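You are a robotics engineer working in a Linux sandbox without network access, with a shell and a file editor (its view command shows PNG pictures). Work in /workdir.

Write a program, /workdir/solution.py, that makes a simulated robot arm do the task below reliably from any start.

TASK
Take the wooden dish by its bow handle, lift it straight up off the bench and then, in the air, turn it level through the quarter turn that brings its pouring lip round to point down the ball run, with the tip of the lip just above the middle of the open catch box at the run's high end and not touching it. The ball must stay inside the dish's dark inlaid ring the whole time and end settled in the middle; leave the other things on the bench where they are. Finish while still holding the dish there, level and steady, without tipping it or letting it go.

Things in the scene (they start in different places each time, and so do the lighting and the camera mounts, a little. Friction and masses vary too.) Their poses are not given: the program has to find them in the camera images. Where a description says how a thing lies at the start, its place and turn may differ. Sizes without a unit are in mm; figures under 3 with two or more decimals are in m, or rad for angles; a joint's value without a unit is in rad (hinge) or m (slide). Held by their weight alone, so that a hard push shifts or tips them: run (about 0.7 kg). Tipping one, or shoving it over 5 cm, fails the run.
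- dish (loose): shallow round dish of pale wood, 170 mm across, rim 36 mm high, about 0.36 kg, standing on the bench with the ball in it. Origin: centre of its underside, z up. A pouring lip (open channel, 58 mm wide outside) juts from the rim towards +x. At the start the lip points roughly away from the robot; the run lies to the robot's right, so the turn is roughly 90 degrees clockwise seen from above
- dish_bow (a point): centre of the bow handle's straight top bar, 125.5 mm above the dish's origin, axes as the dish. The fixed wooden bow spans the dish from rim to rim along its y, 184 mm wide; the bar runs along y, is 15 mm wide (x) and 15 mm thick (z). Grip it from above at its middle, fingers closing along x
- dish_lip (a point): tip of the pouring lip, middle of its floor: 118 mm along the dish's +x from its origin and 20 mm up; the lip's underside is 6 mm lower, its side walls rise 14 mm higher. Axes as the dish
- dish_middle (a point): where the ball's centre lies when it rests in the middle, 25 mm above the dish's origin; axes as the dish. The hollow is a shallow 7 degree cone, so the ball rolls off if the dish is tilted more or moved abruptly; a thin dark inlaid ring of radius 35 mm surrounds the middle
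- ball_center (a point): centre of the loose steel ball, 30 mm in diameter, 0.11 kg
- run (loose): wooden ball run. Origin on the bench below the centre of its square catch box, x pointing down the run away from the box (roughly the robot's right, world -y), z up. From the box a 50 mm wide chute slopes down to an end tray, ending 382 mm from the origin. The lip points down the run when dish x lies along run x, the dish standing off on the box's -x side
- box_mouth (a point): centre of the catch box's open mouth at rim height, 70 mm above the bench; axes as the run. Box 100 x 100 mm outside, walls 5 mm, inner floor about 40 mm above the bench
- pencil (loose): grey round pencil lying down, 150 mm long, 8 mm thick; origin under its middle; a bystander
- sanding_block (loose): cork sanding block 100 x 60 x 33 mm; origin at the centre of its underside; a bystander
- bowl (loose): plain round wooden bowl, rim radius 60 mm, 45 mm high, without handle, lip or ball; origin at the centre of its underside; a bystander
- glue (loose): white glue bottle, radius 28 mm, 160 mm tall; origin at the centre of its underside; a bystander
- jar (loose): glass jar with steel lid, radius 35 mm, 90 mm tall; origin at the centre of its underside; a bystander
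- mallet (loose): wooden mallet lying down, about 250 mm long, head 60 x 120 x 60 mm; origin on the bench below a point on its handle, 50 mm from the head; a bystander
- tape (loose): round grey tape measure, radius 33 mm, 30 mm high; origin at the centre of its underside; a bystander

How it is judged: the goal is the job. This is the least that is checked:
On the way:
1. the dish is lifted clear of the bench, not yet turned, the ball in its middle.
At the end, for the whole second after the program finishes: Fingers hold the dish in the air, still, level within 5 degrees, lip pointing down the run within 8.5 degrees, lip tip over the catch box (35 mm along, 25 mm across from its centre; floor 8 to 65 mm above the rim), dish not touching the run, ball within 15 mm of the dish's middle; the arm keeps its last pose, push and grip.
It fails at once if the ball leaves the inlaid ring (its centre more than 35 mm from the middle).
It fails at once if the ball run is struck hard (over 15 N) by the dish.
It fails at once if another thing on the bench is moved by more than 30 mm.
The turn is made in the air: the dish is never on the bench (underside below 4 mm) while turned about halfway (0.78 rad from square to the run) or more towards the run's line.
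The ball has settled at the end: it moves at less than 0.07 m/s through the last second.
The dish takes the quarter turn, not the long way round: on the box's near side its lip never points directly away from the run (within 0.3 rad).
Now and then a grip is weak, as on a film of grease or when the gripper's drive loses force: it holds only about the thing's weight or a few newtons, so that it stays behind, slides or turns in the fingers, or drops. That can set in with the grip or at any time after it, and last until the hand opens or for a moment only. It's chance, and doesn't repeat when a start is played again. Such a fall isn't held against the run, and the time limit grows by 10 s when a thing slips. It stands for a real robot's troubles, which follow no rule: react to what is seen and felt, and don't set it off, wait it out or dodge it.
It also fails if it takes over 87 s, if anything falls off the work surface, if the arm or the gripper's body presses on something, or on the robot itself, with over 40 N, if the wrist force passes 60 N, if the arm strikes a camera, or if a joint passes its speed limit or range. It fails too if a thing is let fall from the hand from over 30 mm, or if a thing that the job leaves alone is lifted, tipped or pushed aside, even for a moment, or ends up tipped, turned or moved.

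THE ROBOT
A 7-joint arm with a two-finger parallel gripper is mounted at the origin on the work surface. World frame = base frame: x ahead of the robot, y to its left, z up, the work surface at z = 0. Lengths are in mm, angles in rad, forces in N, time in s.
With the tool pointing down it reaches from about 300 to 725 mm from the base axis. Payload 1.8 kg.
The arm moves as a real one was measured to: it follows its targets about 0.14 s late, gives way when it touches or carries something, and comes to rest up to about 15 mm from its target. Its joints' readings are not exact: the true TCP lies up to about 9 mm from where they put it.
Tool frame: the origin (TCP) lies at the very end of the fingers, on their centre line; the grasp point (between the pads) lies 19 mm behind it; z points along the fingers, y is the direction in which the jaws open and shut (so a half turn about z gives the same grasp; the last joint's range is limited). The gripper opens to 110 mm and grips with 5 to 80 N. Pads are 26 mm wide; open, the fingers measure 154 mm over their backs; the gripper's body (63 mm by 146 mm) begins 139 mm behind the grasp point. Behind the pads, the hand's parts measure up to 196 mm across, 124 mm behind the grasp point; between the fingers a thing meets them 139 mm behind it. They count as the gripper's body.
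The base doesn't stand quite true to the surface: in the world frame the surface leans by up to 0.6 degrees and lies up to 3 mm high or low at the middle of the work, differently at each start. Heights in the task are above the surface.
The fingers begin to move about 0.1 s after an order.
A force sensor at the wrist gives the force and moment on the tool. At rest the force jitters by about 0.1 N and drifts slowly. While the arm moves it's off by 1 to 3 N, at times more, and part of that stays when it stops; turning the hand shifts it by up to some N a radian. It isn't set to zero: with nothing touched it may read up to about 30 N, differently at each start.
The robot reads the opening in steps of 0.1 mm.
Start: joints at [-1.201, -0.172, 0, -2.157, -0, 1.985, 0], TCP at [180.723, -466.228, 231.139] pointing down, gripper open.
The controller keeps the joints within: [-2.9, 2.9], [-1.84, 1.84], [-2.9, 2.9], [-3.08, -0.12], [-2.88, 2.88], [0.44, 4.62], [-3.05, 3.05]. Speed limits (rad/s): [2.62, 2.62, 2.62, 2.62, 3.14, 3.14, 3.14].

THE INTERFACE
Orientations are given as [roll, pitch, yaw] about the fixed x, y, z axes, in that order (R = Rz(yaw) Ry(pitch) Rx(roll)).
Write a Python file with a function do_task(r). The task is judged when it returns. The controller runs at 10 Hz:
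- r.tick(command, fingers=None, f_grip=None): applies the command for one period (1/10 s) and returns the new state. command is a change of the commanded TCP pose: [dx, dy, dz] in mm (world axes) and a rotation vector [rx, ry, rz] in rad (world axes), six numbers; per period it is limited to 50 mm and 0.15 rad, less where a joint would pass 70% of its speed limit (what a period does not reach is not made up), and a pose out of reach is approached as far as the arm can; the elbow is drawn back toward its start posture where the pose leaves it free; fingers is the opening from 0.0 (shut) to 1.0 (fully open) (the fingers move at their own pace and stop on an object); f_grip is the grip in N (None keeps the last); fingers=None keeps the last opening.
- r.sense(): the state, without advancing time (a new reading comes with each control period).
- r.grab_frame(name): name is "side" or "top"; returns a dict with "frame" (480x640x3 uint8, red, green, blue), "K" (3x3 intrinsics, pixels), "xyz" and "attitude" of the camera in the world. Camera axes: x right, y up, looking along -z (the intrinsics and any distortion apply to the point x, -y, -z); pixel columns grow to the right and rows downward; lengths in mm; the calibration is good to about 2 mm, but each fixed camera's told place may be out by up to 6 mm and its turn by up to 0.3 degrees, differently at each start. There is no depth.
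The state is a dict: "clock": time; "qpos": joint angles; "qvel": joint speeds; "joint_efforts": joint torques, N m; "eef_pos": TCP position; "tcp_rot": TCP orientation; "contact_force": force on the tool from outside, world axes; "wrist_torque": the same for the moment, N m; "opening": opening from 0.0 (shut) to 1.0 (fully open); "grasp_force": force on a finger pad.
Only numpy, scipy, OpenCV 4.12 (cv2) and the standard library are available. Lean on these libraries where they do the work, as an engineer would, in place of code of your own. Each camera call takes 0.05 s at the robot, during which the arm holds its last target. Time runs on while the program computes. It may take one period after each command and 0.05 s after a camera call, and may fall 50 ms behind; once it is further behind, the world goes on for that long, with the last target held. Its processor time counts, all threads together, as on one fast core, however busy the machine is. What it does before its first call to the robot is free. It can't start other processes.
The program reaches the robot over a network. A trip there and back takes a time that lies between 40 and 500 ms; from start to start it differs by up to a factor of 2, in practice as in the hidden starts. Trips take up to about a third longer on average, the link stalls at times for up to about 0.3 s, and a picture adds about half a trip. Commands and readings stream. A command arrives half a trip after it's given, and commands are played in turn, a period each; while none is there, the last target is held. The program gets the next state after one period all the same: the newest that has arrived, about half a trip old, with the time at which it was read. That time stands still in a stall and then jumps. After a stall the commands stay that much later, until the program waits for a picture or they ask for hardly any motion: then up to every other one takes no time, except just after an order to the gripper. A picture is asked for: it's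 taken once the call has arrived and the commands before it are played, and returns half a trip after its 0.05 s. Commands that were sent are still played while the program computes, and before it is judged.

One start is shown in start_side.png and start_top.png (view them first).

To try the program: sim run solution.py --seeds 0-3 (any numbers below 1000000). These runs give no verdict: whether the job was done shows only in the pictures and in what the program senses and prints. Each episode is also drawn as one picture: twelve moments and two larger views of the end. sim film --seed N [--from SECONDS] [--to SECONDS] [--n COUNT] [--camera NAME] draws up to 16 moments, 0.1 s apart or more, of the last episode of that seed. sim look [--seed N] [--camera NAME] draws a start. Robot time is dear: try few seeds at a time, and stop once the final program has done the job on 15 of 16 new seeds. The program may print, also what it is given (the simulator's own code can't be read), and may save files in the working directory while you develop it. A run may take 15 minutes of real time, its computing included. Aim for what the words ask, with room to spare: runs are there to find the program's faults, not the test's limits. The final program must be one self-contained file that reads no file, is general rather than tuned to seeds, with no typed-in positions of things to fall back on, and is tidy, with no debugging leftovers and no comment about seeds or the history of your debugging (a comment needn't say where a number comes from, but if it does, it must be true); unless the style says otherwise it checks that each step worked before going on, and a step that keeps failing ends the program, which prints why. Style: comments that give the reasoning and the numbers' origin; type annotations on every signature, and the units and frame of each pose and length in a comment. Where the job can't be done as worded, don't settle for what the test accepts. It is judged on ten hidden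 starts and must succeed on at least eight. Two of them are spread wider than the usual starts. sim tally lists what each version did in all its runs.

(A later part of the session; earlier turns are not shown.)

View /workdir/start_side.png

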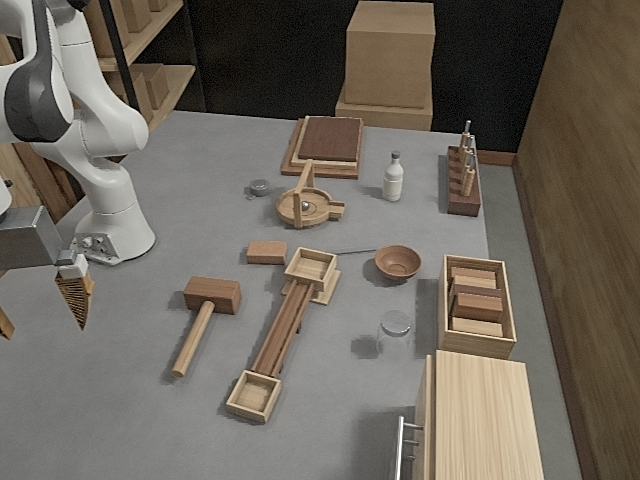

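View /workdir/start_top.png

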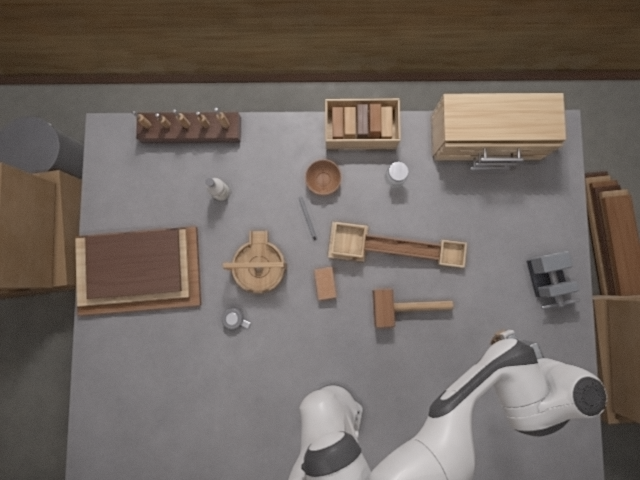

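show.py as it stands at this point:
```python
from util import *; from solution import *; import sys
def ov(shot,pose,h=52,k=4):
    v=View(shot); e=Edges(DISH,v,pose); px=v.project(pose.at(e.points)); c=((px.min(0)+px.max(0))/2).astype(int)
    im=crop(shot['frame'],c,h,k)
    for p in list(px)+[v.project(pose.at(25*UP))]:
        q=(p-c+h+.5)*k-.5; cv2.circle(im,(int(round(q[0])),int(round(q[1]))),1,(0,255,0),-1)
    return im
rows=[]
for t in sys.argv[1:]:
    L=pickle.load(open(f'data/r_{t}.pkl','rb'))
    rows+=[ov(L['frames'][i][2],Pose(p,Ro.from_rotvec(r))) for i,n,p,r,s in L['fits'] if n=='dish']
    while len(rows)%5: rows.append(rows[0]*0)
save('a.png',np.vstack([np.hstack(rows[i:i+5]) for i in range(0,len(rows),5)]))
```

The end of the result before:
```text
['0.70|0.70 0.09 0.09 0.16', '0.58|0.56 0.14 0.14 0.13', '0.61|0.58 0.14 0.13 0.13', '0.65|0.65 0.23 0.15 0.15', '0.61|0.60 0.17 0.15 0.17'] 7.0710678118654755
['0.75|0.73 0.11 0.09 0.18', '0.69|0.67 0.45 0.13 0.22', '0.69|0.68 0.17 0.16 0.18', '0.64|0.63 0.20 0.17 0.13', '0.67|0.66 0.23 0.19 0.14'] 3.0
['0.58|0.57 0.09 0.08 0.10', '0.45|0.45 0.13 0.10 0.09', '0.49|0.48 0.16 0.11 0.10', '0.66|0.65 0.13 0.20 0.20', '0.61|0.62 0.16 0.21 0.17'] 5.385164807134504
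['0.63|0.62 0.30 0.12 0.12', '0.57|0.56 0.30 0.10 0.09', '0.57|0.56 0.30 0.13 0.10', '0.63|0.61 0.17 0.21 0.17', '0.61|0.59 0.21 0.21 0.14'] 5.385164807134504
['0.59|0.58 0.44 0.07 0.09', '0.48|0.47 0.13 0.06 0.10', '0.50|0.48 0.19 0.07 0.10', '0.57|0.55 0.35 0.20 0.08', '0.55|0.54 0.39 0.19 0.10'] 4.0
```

```bash
cd /workdir; sed -i 's/^MIN_SUPPORT = .*/MIN_SUPPORT = 0.33  # edge support that counts as seen; measured about 0.45 to 0.85 if there, 0.2 if not/' solution.py; cat solution.py devtail.py > dev.py; sim run dev.py --seeds 28-35
```

```text
seed 28: ran (26.52 s, 1.72 s of it while the program computed)
  peaks (forces smoothed over 0.04 s; joint_speed as a share of its limit): {'wrist_N': 5.92, 'joint_speed': 0.22}
  printed:
      fit dish 0 [572. 154.   0.] 0.06 d [-0.1 -1.8  0. ] [ 0.   0.  -1.1] sup 0.56
      fit ball run 0 [700.  -7.   0.] -1.78 d [ 2.7 -4.4  0. ] [ 0.   0.  -0.5] sup 0.61
      lid 0.12
      fit dish 111 [570. 153.   0.] 0.07 d [-2.  -0.8  0. ] [ 0.   0.  -0.4] sup 0.45
      fit dish 126 [571. 153.  19.] 0.05 d [ 0.2  1.2 -1.8] [ 0.  -0.3 -0.9] sup 0.49
        slip 0.7
      fit dish 204 [721. 113. 112.] -1.73 d [ 2.8 -5.2 -1.6] [-0.9  1.1  1.4] sup 0.63
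        slip 6.2
      fit dish 219 [726. 107.  86.] -1.79 d [ 0.1 -1.4 -0.7] [-1.6  0.5 -0.8] sup 0.58
        slip 0.8
    Holding the dish: lip -0 mm along and -0 mm across the box's middle, 37 mm over its rim, 1.0 degrees from level and in line, ball 3 mm from the middle.
    tag 347.88
seed 29: ran (25.52 s, 1.87 s of it while the program computed)
  peaks (forces smoothed over 0.04 s; joint_speed as a share of its limit): {'wrist_N': 5.99, 'joint_speed': 0.28}
  printed:
      fit dish 0 [507. 237.   0.] -0.2 d [1.2 4.  0. ] [ 0.   0.  -1.5] sup 0.71
      fit ball run 0 [ 514. -201.    0.] -1.68 d [-2.2  2.6  0. ] [ 0.   0.  -0.5] sup 0.56
      lid 0.22
      fit dish 101 [507. 237.   0.] -0.2 d [-0.4 -0.6  0. ] [ 0.   0.  -1.3] sup 0.56
      fit dish 116 [506. 232.  17.] -0.2 d [ 0.  -3.  -3.5] [-1.9  0.2  0.1] sup 0.58
        slip 3.9
      fit dish 190 [522. -85. 111.] -1.63 d [ 3.8 -4.2 -2.8] [-0.5  1.2  1.2] sup 0.61
        slip 8.5
      fit dish 206 [526. -82.  87.] -1.67 d [-1.6  1.9 -2.2] [-0.8  1.4  0.4] sup 0.59
        slip 0.4
    Holding the dish: lip -0 mm along and +2 mm across the box's middle, 40 mm over its rim, 0.7 degrees from level and in line, ball 5 mm from the middle.
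    tag 389.20
seed 30: ran (28.78 s, 1.94 s of it while the program computed)
  peaks (forces smoothed over 0.04 s; joint_speed as a share of its limit): {'wrist_N': 4.95, 'joint_speed': 0.29}
  printed:
      fit dish 0 [564. 242.   0.] -0.43 d [7.4 2.9 0. ] [0.  0.  0.5] sup 0.56
      fit ball run 0 [ 527. -234.    0.] -1.53 d [ 6.8 -0.   0. ] [ 0.  0. -0.] sup 0.73
      lid 0.15
      fit dish 121 [564. 242.   0.] -0.43 d [-0.2  0.1  0. ] [0.  0.  0.4] sup 0.47
      fit dish 136 [562. 244.  18.] -0.43 d [-0.6  0.9 -1.8] [-1.   0.2 -0. ] sup 0.50
        slip 0.5
      fit dish 216 [ 521. -115.  110.] -1.5 d [ 4.6 -3.2 -3.4] [-0.7  0.3 -0.3] sup 0.57
        slip 8.1
      fit dish 234 [ 523. -111.   81.] -1.53 d [-1.4  3.8 -4.1] [-0.6  0.1 -0. ] sup 0.51
        slip 0.3
    Holding the dish: lip -2 mm along and +2 mm across the box's middle, 35 mm over its rim, 0.4 degrees from level and in line, ball 4 mm from the middle.
    tag 372.17
seed 31: ran (26.16 s, 2.93 s of it while the program computed)
  peaks (forces smoothed over 0.04 s; joint_speed as a share of its limit): {'wrist_N': 5.79, 'joint_speed': 0.22}
  printed:
      fit dish 0 [524.  93.   0.] -0.13 d [-14.8  -3.4   0. ] [ 0.   0.  -0.1] sup 0.67
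      fit ball run 0 [ 482. -204.    0.] -1.58 d [-11.6  -7.9   0. ] [ 0.   0.  -0.1] sup 0.62
      lid 0.16
      fit dish 110 [523.  92.   0.] -0.12 d [-1.2 -1.3  0. ] [0.  0.  0.5] sup 0.66
      fit dish 125 [523.  92.  20.] -0.13 d [-0.9  1.  -0.6] [-0.2  0.5 -0.2] sup 0.66
        slip 0.4
      fit dish 186 [489. -90. 113.] -1.54 d [ 2.2 -6.2  1.3] [-1.4  0.6  0.9] sup 0.63
        slip 3.4
      fit dish 203 [479. -87.  88.] -1.59 d [ 0.  -2.6  1.3] [-1.4  0.4 -0.2] sup 0.63
        slip 0.1
    Holding the dish: lip -2 mm along and -5 mm across the box's middle, 36 mm over its rim, 0.6 degrees from level and in line, ball 7 mm from the middle.
    tag 343.41
seed 32: ran (24.67 s, 1.65 s of it while the program computed)
  peaks (forces smoothed over 0.04 s; joint_speed as a share of its limit): {'wrist_N': 6.01, 'joint_speed': 0.29}
  printed:
      fit dish 0 [487. 208.   0.] -0.31 d [-2.1  0.2  0. ] [ 0.   0.  -0.9] sup 0.71
      fit ball run 0 [619. -44.   0.] -1.65 d [-0.4 -3.9  0. ] [0. 0. 0.] sup 0.62
      lid 0.14
      fit dish 107 [486. 208.   0.] -0.3 d [-0.6 -0.   0. ] [ 0.   0.  -0.2] sup 0.60
      fit dish 122 [487. 208.  20.] -0.3 d [-0.5 -0.5  0.2] [-0.5  0.6 -0.2] sup 0.60
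        slip 0.2
      fit dish 184 [623.  71. 113.] -1.62 d [-0.8 -1.  -0.5] [-1.7 -0.   0.7] sup 0.69
        slip 1.1
      fit dish 200 [625.  67.  88.] -1.63 d [ 0.1 -4.6  2.2] [-2.   0.1  0.7] sup 0.67
        slip 0.2
    Holding the dish: lip +2 mm along and -2 mm across the box's middle, 37 mm over its rim, 1.1 degrees from level and in line, ball 7 mm from the middle.
    tag 373.84
seed 33: ran (24.21 s, 1.19 s of it while the program computed)
  peaks (forces smoothed over 0.04 s; joint_speed as a share of its limit): {'wrist_N': 5.5, 'joint_speed': 0.28}
  printed:
      fit dish 0 [449. 146.   0.] -0.31 d [ 0.6 -5.2  0. ] [ 0.   0.  -0.4] sup 0.74
      fit ball run 0 [ 619. -137.    0.] -1.68 d [ 1.7 -4.6  0. ] [ 0.   0.  -0.1] sup 0.61
      lid 0.25
      fit dish 106 [449. 146.   0.] -0.31 d [-0.7  0.3  0. ] [ 0.   0.  -0.6] sup 0.62
      fit dish 121 [448. 149.  17.] -0.31 d [-0.6  1.8 -2.2] [-0.2 -0.2  0.3] sup 0.63
        slip 0.6
      fit dish 186 [632. -29. 108.] -1.67 d [ 3.6 -5.3 -5.7] [-1.3  1.4  0.4] sup 0.64
        slip 10.7
      fit dish 201 [629. -19.  85.] -1.69 d [-2.4  4.4 -2. ] [ 0.2  1.6 -0.5] sup 0.61
        slip 1.3
    Holding the dish: lip +3 mm along and -1 mm across the box's middle, 40 mm over its rim, 1.0 degrees from level and in line, ball 6 mm from the middle.
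    tag 396.53
seed 34: ran (37.25 s, 2.04 s of it while the program computed)
  peaks (forces smoothed over 0.04 s; joint_speed as a share of its limit): {'wrist_N': 6.19, 'joint_speed': 0.24}
  printed:
      fit dish 0 [460. 131.   0.] 0.3 d [6.8 3.8 0. ] [0.  0.  1.8] sup 0.55
      fit ball run 0 [ 560. -172.    0.] -1.51 d [7.3 1.6 0. ] [ 0.  0. -1.] sup 0.52
      lid 0.26
      fit dish 105 [459. 130.   0.] 0.31 d [-1. -1.  0.] [0.  0.  2.4] sup 0.40
    Grip 1 given up: the grip lost its force.
      fit dish 135 [459. 131.   0.] 0.3 d [-0.8 -0.5  0. ] [0.  0.  2.2] sup 0.53
      fit dish 211 [458. 130.   0.] 0.34 d [-1. -1.  0.] [0.  0.  1.8] sup 0.38
      fit dish 226 [452. 133.  16.] 0.34 d [-2.4  3.5 -3.7] [-1.4  1.  -0. ] sup 0.42
        slip 0.2
      fit dish 297 [551. -53. 112.] -1.53 d [ 2.7 -1.7 -1.7] [-1.1  1.1 -2.9] sup 0.56
        slip 4.8
      fit dish 312 [551. -53.  86.] -1.51 d [-1.5 -0.  -1.5] [-1.5  0.9  0.5] sup 0.55
        slip 0.5
    Holding the dish: lip -2 mm along and -1 mm across the box's middle, 37 mm over its rim, 0.9 degrees from level and in line, ball 4 mm from the middle.
    tag 366.14
seed 35: ran (24.12 s, 1.65 s of it while the program computed)
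  peaks (forces smoothed over 0.04 s; joint_speed as a share of its limit): {'wrist_N': 4.85, 'joint_speed': 0.21}
  printed:
      fit dish 0 [550.  76.   0.] -0.1 d [-1.9 -6.8  0. ] [0.  0.  0.5] sup 0.59
      fit ball run 0 [ 466. -137.    0.] -1.37 d [-0.6 -4.9  0. ] [ 0.   0.  -0.1] sup 0.60
      lid 0.17
      fit dish 108 [547.  76.   0.] -0.1 d [-2.8 -0.5  0. ] [0.  0.  0.3] sup 0.54
      fit dish 123 [548.  79.  19.] -0.11 d [-1.1  3.5 -3.4] [ 0.6 -0.  -0.2] sup 0.52
        slip 0.9
      fit dish 179 [452. -26. 112.] -1.34 d [ 6.8 -4.6 -0.8] [-1.3  0.7  0.1] sup 0.59
        slip 9.5
      fit dish 195 [437. -20.  84.] -1.37 d [-1.4  0.9 -2.1] [-1.4  0.6 -0. ] sup 0.59
        slip 0.2
    Holding the dish: lip -1 mm along and -4 mm across the box's middle, 36 mm over its rim, 0.5 degrees from level and in line, ball 6 mm from the middle.
    tag 383.35
seed 28 drawn, picture: /workdir/pics/film_19_28.png
seed 29 drawn, picture: /workdir/pics/film_19_29.png
seed 30 drawn, picture: /workdir/pics/film_19_30.png
seed 31 drawn, picture: /workdir/pics/film_19_31.png
seed 32 drawn, picture: /workdir/pics/film_19_32.png
seed 33 drawn, picture: /workdir/pics/film_19_33.png
seed 34 drawn, picture: /workdir/pics/film_19_34.png
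seed 35 drawn, picture: /workdir/pics/film_19_35.png
8 run
```

```bash
cd /workdir; python3 show.py 366.14 389.20; python3 -c "
import pickle,numpy as np
np.set_printoptions(suppress=True,linewidth=200)
for t,a,b in(('366.14',95,137),('389.20',78,118)):
  L=pickle.load(open(f'data/r_{t}.pkl','rb'))
  for i,s in list(enumerate(L['ticks']))[a:b]: print(i,round(s['clock'],1),s['eef_pos'].round(1),s['contact_force'].round(1),s['wrist_torque'].round(2),round(s['opening']*110,1),round(s['grasp_force'],1),s['c'][:3].round(1),s['f_grip'])
"
```

View /workdir/a.png

```text
95 12.1 [456.4 128.9 102.5] [-6.8  3.2  5.8] [-0.03  0.24 -0.06] 22.7 0.0 [0. 0. 0.] None
96 12.2 [456.4 128.9 102.5] [-6.9  3.1  5.8] [-0.03  0.24 -0.06] 21.4 0.0 [0. 0. 0.] None
97 12.3 [456.4 128.9 102.5] [-6.6  3.1  6. ] [-0.03  0.23 -0.06] 20.1 0.0 [0. 0. 0.] None
98 12.4 [456.7 129.  102.6] [-5.6  3.2  5.4] [ 0.02  0.08 -0.06] 18.6 0.2 [0. 0. 0.] None
99 12.5 [457.2 129.1 102.7] [-6.5  3.3  5.5] [ 0.03  0.06 -0.06] 17.2 0.3 [0. 0. 0.] None
100 12.6 [457.5 129.2 102.8] [-5.8  3.3  4.9] [ 0.07 -0.14 -0.06] 16.2 0.5 [0. 0. 0.] None
101 12.7 [457.8 129.3 102.9] [-7.   3.3  4.9] [-0.02  0.2  -0.07] 14.5 3.0 [0. 0. 0.] None
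102 12.8 [457.8 129.3 102.9] [-6.5  3.3  5. ] [ 0.01  0.1  -0.06] 13.2 15.1 [0. 0. 0.] None
103 12.9 [457.8 129.3 102.9] [-6.5  3.3  4.5] [ 0.02  0.06 -0.08] 12.6 45.0 [0. 0. 0.] None
104 13.0 [457.8 129.3 102.9] [-6.8  3.3  5.2] [-0.01  0.19 -0.07] 11.8 34.7 [0. 0. 0.] None
105 13.4 [457.8 129.3 102.9] [-6.8  3.1  5.3] [-0.04  0.24 -0.07] 12.8 19.5 [0.  0.  0.6] None
106 13.5 [457.8 129.3 102.9] [-6.9  3.1  5.4] [-0.03  0.23 -0.08] 12.8 19.5 [0. 0. 0.] 80.0
107 13.6 [457.8 129.3 102.9] [-6.8  3.   5.5] [-0.03  0.24 -0.07] 12.8 19.5 [ 0.  0. -0.] None
108 13.7 [457.8 129.3 102.9] [-7.   3.1  5.5] [-0.03  0.23 -0.08] 12.8 19.5 [ 0.  0. -0.] None
109 13.8 [457.8 129.3 102.9] [-6.8  2.9  5.4] [-0.04  0.24 -0.07] 12.8 19.5 [ 0.   0.  -0.1] None
110 13.9 [457.8 129.3 102.9] [-6.7  3.3  5.3] [-0.02  0.24 -0.07] 12.8 19.5 [ 0.   0.  -0.1] None
111 14.0 [457.8 129.3 102.9] [-7.   3.   5.5] [-0.03  0.23 -0.08] 12.8 19.5 [ 0.   0.  -0.1] None
112 14.1 [457.8 129.3 102.9] [-6.9  3.1  5.4] [-0.02  0.23 -0.06] 12.8 19.5 [ 0.   0.  -0.1] None
113 14.2 [457.8 129.3 102.9] [-6.7  3.1  5.2] [-0.03  0.23 -0.07] 12.8 19.5 [ 0.  0. -0.] None
114 14.3 [457.8 129.3 102.9] [-7.   2.9  5.1] [-0.03  0.24 -0.07] 12.8 19.5 [ 0.  0. -0.] None
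115 14.4 [457.8 129.3 102.9] [-6.9  3.   5.3] [-0.03  0.24 -0.07] 12.8 19.5 [0. 0. 0.] None
116 14.5 [457.8 129.3 102.9] [-6.8  3.   5.1] [-0.03  0.23 -0.07] 12.8 19.5 [0. 0. 0.] None
117 14.6 [457.8 129.3 102.9] [-6.9  3.   5.1] [-0.02  0.23 -0.08] 12.8 19.5 [0. 0. 0.] None
118 14.7 [457.8 129.3 102.9] [-7.   3.2  5.2] [-0.02  0.23 -0.07] 12.8 19.5 [0. 0. 0.] None
119 14.8 [457.8 129.3 102.9] [-7.   3.1  4.9] [-0.02  0.23 -0.08] 12.8 19.5 [0. 0. 0.] None
120 14.9 [457.8 129.3 102.9] [-6.8  3.2  5.1] [-0.03  0.24 -0.06] 12.8 19.5 [0. 0. 0.] None
121 15.0 [457.8 129.3 102.9] [-6.7  3.1  5.1] [-0.02  0.22 -0.07] 12.8 19.5 [0. 0. 0.] 45.0
122 15.1 [457.8 129.3 102.9] [-6.8  2.9  5.1] [-0.03  0.24 -0.07] 12.8 19.5 [0. 0. 0.] None
123 15.2 [457.8 129.3 102.9] [-6.8  2.8  5.1] [-0.02  0.23 -0.07] 12.8 19.5 [0. 0. 0.] None
124 15.2 [457.8 129.3 102.9] [-6.8  2.8  5.1] [-0.02  0.23 -0.07] 12.8 19.5 [0. 0. 0.] None
125 15.2 [457.8 129.3 102.9] [-6.8  2.8  5.1] [-0.02  0.23 -0.07] 12.8 19.5 [0. 0. 0.] None
126 15.5 [457.8 129.3 102.9] [-7.1  3.   5.6] [-0.03  0.25 -0.06] 74.4 0.0 [0.  0.  0.7] None
127 15.6 [457.8 129.3 102.9] [-6.8  3.1  5.8] [-0.03  0.24 -0.06] 74.9 0.0 [0. 0. 4.] None
128 15.7 [457.8 129.3 102.9] [-6.8  3.4  5.5] [-0.03  0.24 -0.06] 74.9 0.0 [0.  0.  8.2] None
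129 15.8 [457.8 129.3 102.9] [-6.8  3.1  5.7] [-0.02  0.24 -0.06] 74.9 0.0 [ 0.   0.  11.5] None
130 15.9 [457.8 129.3 102.9] [-6.8  3.1  5.7] [-0.02  0.24 -0.06] 74.9 0.0 [ 0.   0.  12.7] None
131 16.0 [457.9 129.4 103. ] [-7.2  2.9  5.2] [-0.04  0.28 -0.06] 74.9 0.0 [ 0.   0.  11.5] None
132 16.1 [458.4 129.6 105. ] [-7.8  3.1  4.7] [-0.03  0.24 -0.06] 74.9 0.0 [0.  0.  8.2] None
133 16.2 [458.8 129.7 111.6] [-6.   3.4  4.6] [-0.03  0.23 -0.06] 74.9 0.0 [0. 0. 4.] None
134 16.3 [459.6 130.  122.9] [-7.6  4.   3.5] [-0.02  0.22 -0.06] 74.9 0.0 [0.  0.  0.7] None
135 16.9 [460.7 130.1 159.7] [-6.7  3.4  5.7] [-0.02  0.25 -0.06] 74.9 0.0 [0. 0. 0.] 45.0
136 17.0 [460.5 130.  159.7] [-6.8  3.3  5.9] [-0.03  0.26 -0.06] 74.9 0.0 [-0.   0.  -0.1] None
78 10.2 [507.4 233.7 102.2] [-4.6  3.4 -1. ] [-0.05  0.05  0.08] 40.8 0.0 [0. 0. 0.] None
79 10.3 [507.5 233.6 102.2] [-5.   3.1 -1. ] [-0.06  0.05  0.09] 39.4 0.0 [0. 0. 0.] None
80 10.4 [507.5 233.5 102.2] [-5.   3.  -0.9] [-0.05  0.05  0.08] 38.0 0.0 [0. 0. 0.] None
81 10.5 [507.6 233.4 102.2] [-4.9  3.1 -0.9] [-0.05  0.05  0.09] 36.7 0.0 [0. 0. 0.] None
82 10.6 [507.6 233.4 102.2] [-4.7  3.2 -1. ] [-0.05  0.05  0.08] 35.2 0.0 [0. 0. 0.] None
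83 10.7 [507.6 233.3 102.2] [-4.8  2.7 -0.9] [-0.04  0.05  0.09] 33.7 0.0 [0. 0. 0.] None
84 10.8 [507.7 233.2 102.2] [-5.3  2.9 -0.9] [-0.04  0.04  0.09] 32.4 0.0 [0. 0. 0.] None
85 10.9 [507.7 233.1 102.1] [-4.8  3.1 -0.9] [-0.05  0.06  0.09] 30.9 0.0 [0. 0. 0.] None
86 11.0 [507.8 233.1 102.1] [-5.1  3.  -1. ] [-0.04  0.05  0.09] 29.7 0.0 [0. 0. 0.] None
87 11.1 [507.8 233.  102.1] [-4.7  2.9 -1.2] [-0.04  0.05  0.09] 28.2 0.0 [0. 0. 0.] None
88 11.2 [507.8 232.9 102.1] [-4.9  2.9 -1.3] [-0.05  0.05  0.09] 26.8 0.0 [0. 0. 0.] None
89 11.3 [507.9 232.8 102.1] [-4.8  2.8 -0.9] [-0.05  0.05  0.09] 25.4 0.0 [0. 0. 0.] None
90 11.4 [507.9 232.8 102.1] [-4.7  3.  -1.2] [-0.04  0.06  0.09] 23.9 0.0 [0. 0. 0.] None
91 11.5 [507.9 232.7 102.1] [-4.8  3.  -1. ] [-0.05  0.06  0.09] 22.5 0.0 [0. 0. 0.] None
92 11.6 [508.  232.7 102.1] [-4.7  3.1 -0.9] [-0.05  0.05  0.09] 21.1 0.0 [0. 0. 0.] None
93 11.7 [508.  232.6 102.1] [-4.7  3.1 -0.9] [-0.05  0.05  0.09] 19.7 0.0 [0. 0. 0.] None
94 11.8 [508.  232.6 102.1] [-5.   3.1 -1.1] [-0.04  0.05  0.09] 18.4 0.0 [0. 0. 0.] None
95 11.9 [508.  232.5 102.1] [-4.8  2.9 -1.1] [-0.04  0.05  0.09] 17.0 0.0 [0. 0. 0.] None
96 12.0 [508.4 232.5 102.1] [-4.3  3.2 -1.4] [-0.12 -0.12  0.08] 15.7 0.3 [0. 0. 0.] None
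97 12.1 [508.7 232.4 102.2] [-4.6  3.5 -1.5] [ 0.05 -0.    0.06] 14.3 5.3 [0. 0. 0.] None
98 12.2 [508.7 232.4 102.2] [-4.5  3.2 -1.5] [-0.05 -0.05  0.03] 13.0 18.8 [0. 0. 0.] None
99 12.3 [508.8 232.4 102.2] [-4.5  3.3 -1.2] [-0.01 -0.01  0.06] 12.6 45.0 [0. 0. 0.] None
100 12.4 [508.8 232.4 102.2] [-4.6  3.  -0.9] [-0.04 -0.    0.06] 12.6 45.0 [0. 0. 0.] None
101 12.9 [508.8 232.3 102.2] [-4.8  3.  -0.3] [-0.03  0.08  0.05] 12.6 45.0 [0.  0.  0.6] None
102 13.0 [508.7 232.3 102.2] [-5.   3.3 -0.8] [-0.01  0.04  0.05] 11.7 45.8 [0.  0.  3.1] None
103 13.1 [508.7 232.3 102.2] [-5.   3.1 -0.4] [-0.03  0.09  0.07] 12.5 24.7 [0. 0. 6.] None
104 13.2 [508.7 232.4 102.2] [-5.1  3.  -0.6] [-0.03  0.09  0.06] 12.5 24.5 [0.  0.  7.9] None
105 13.3 [508.9 232.4 102.3] [-5.2  2.8 -3.2] [-0.05  0.16  0.08] 12.5 24.5 [0.  0.  7.9] None
106 13.4 [508.9 232.4 103.5] [-5.4  3.6 -4.1] [-0.02  0.13  0.07] 12.5 24.5 [0. 0. 6.] None
107 13.5 [508.9 232.4 107.2] [-4.4  2.4 -6.4] [0.02 0.02 0.1 ] 11.3 45.0 [0.  0.  3.1] None
108 13.6 [508.3 231.9 111.9] [-5.8  2.6 -6.7] [-0.12  0.08  0.09] 11.3 45.0 [0.  0.  0.6] None
109 13.7 [508.2 231.4 117. ] [-5.4  2.8 -6.2] [-0.03  0.06  0.09] 11.3 45.0 [0. 0. 0.] None
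110 13.8 [508.5 231.4 120.6] [-4.9  2.7 -6.1] [-0.06  0.03  0.09] 11.3 45.0 [0. 0. 0.] None
111 13.9 [508.6 231.4 122.1] [-4.9  2.8 -6.2] [-0.04  0.05  0.09] 11.3 45.0 [0. 0. 0.] None
112 14.0 [508.6 231.4 122.4] [-4.8  2.8 -6.6] [-0.05  0.07  0.09] 11.3 45.0 [0. 0. 0.] None
113 14.1 [508.4 231.3 122.3] [-4.9  2.9 -6.6] [-0.04  0.06  0.09] 11.3 45.0 [0. 0. 0.] None
114 14.2 [508.3 231.2 122.3] [-5.1  2.8 -6.5] [-0.04  0.07  0.1 ] 11.3 45.0 [0. 0. 0.] None
115 14.5 [508.4 231.2 122.3] [-4.9  2.9 -6.5] [-0.05  0.05  0.09] 11.3 45.0 [0. 0. 0.] None
116 14.6 [508.4 231.2 122.3] [-5.1  2.9 -6.8] [-0.05  0.05  0.09] 11.3 45.0 [0.  0.  0.3] None
117 14.7 [508.4 231.2 122.3] [-4.9  2.8 -6.4] [-0.05  0.05  0.08] 11.3 45.0 [0.  0.  1.9] None
```

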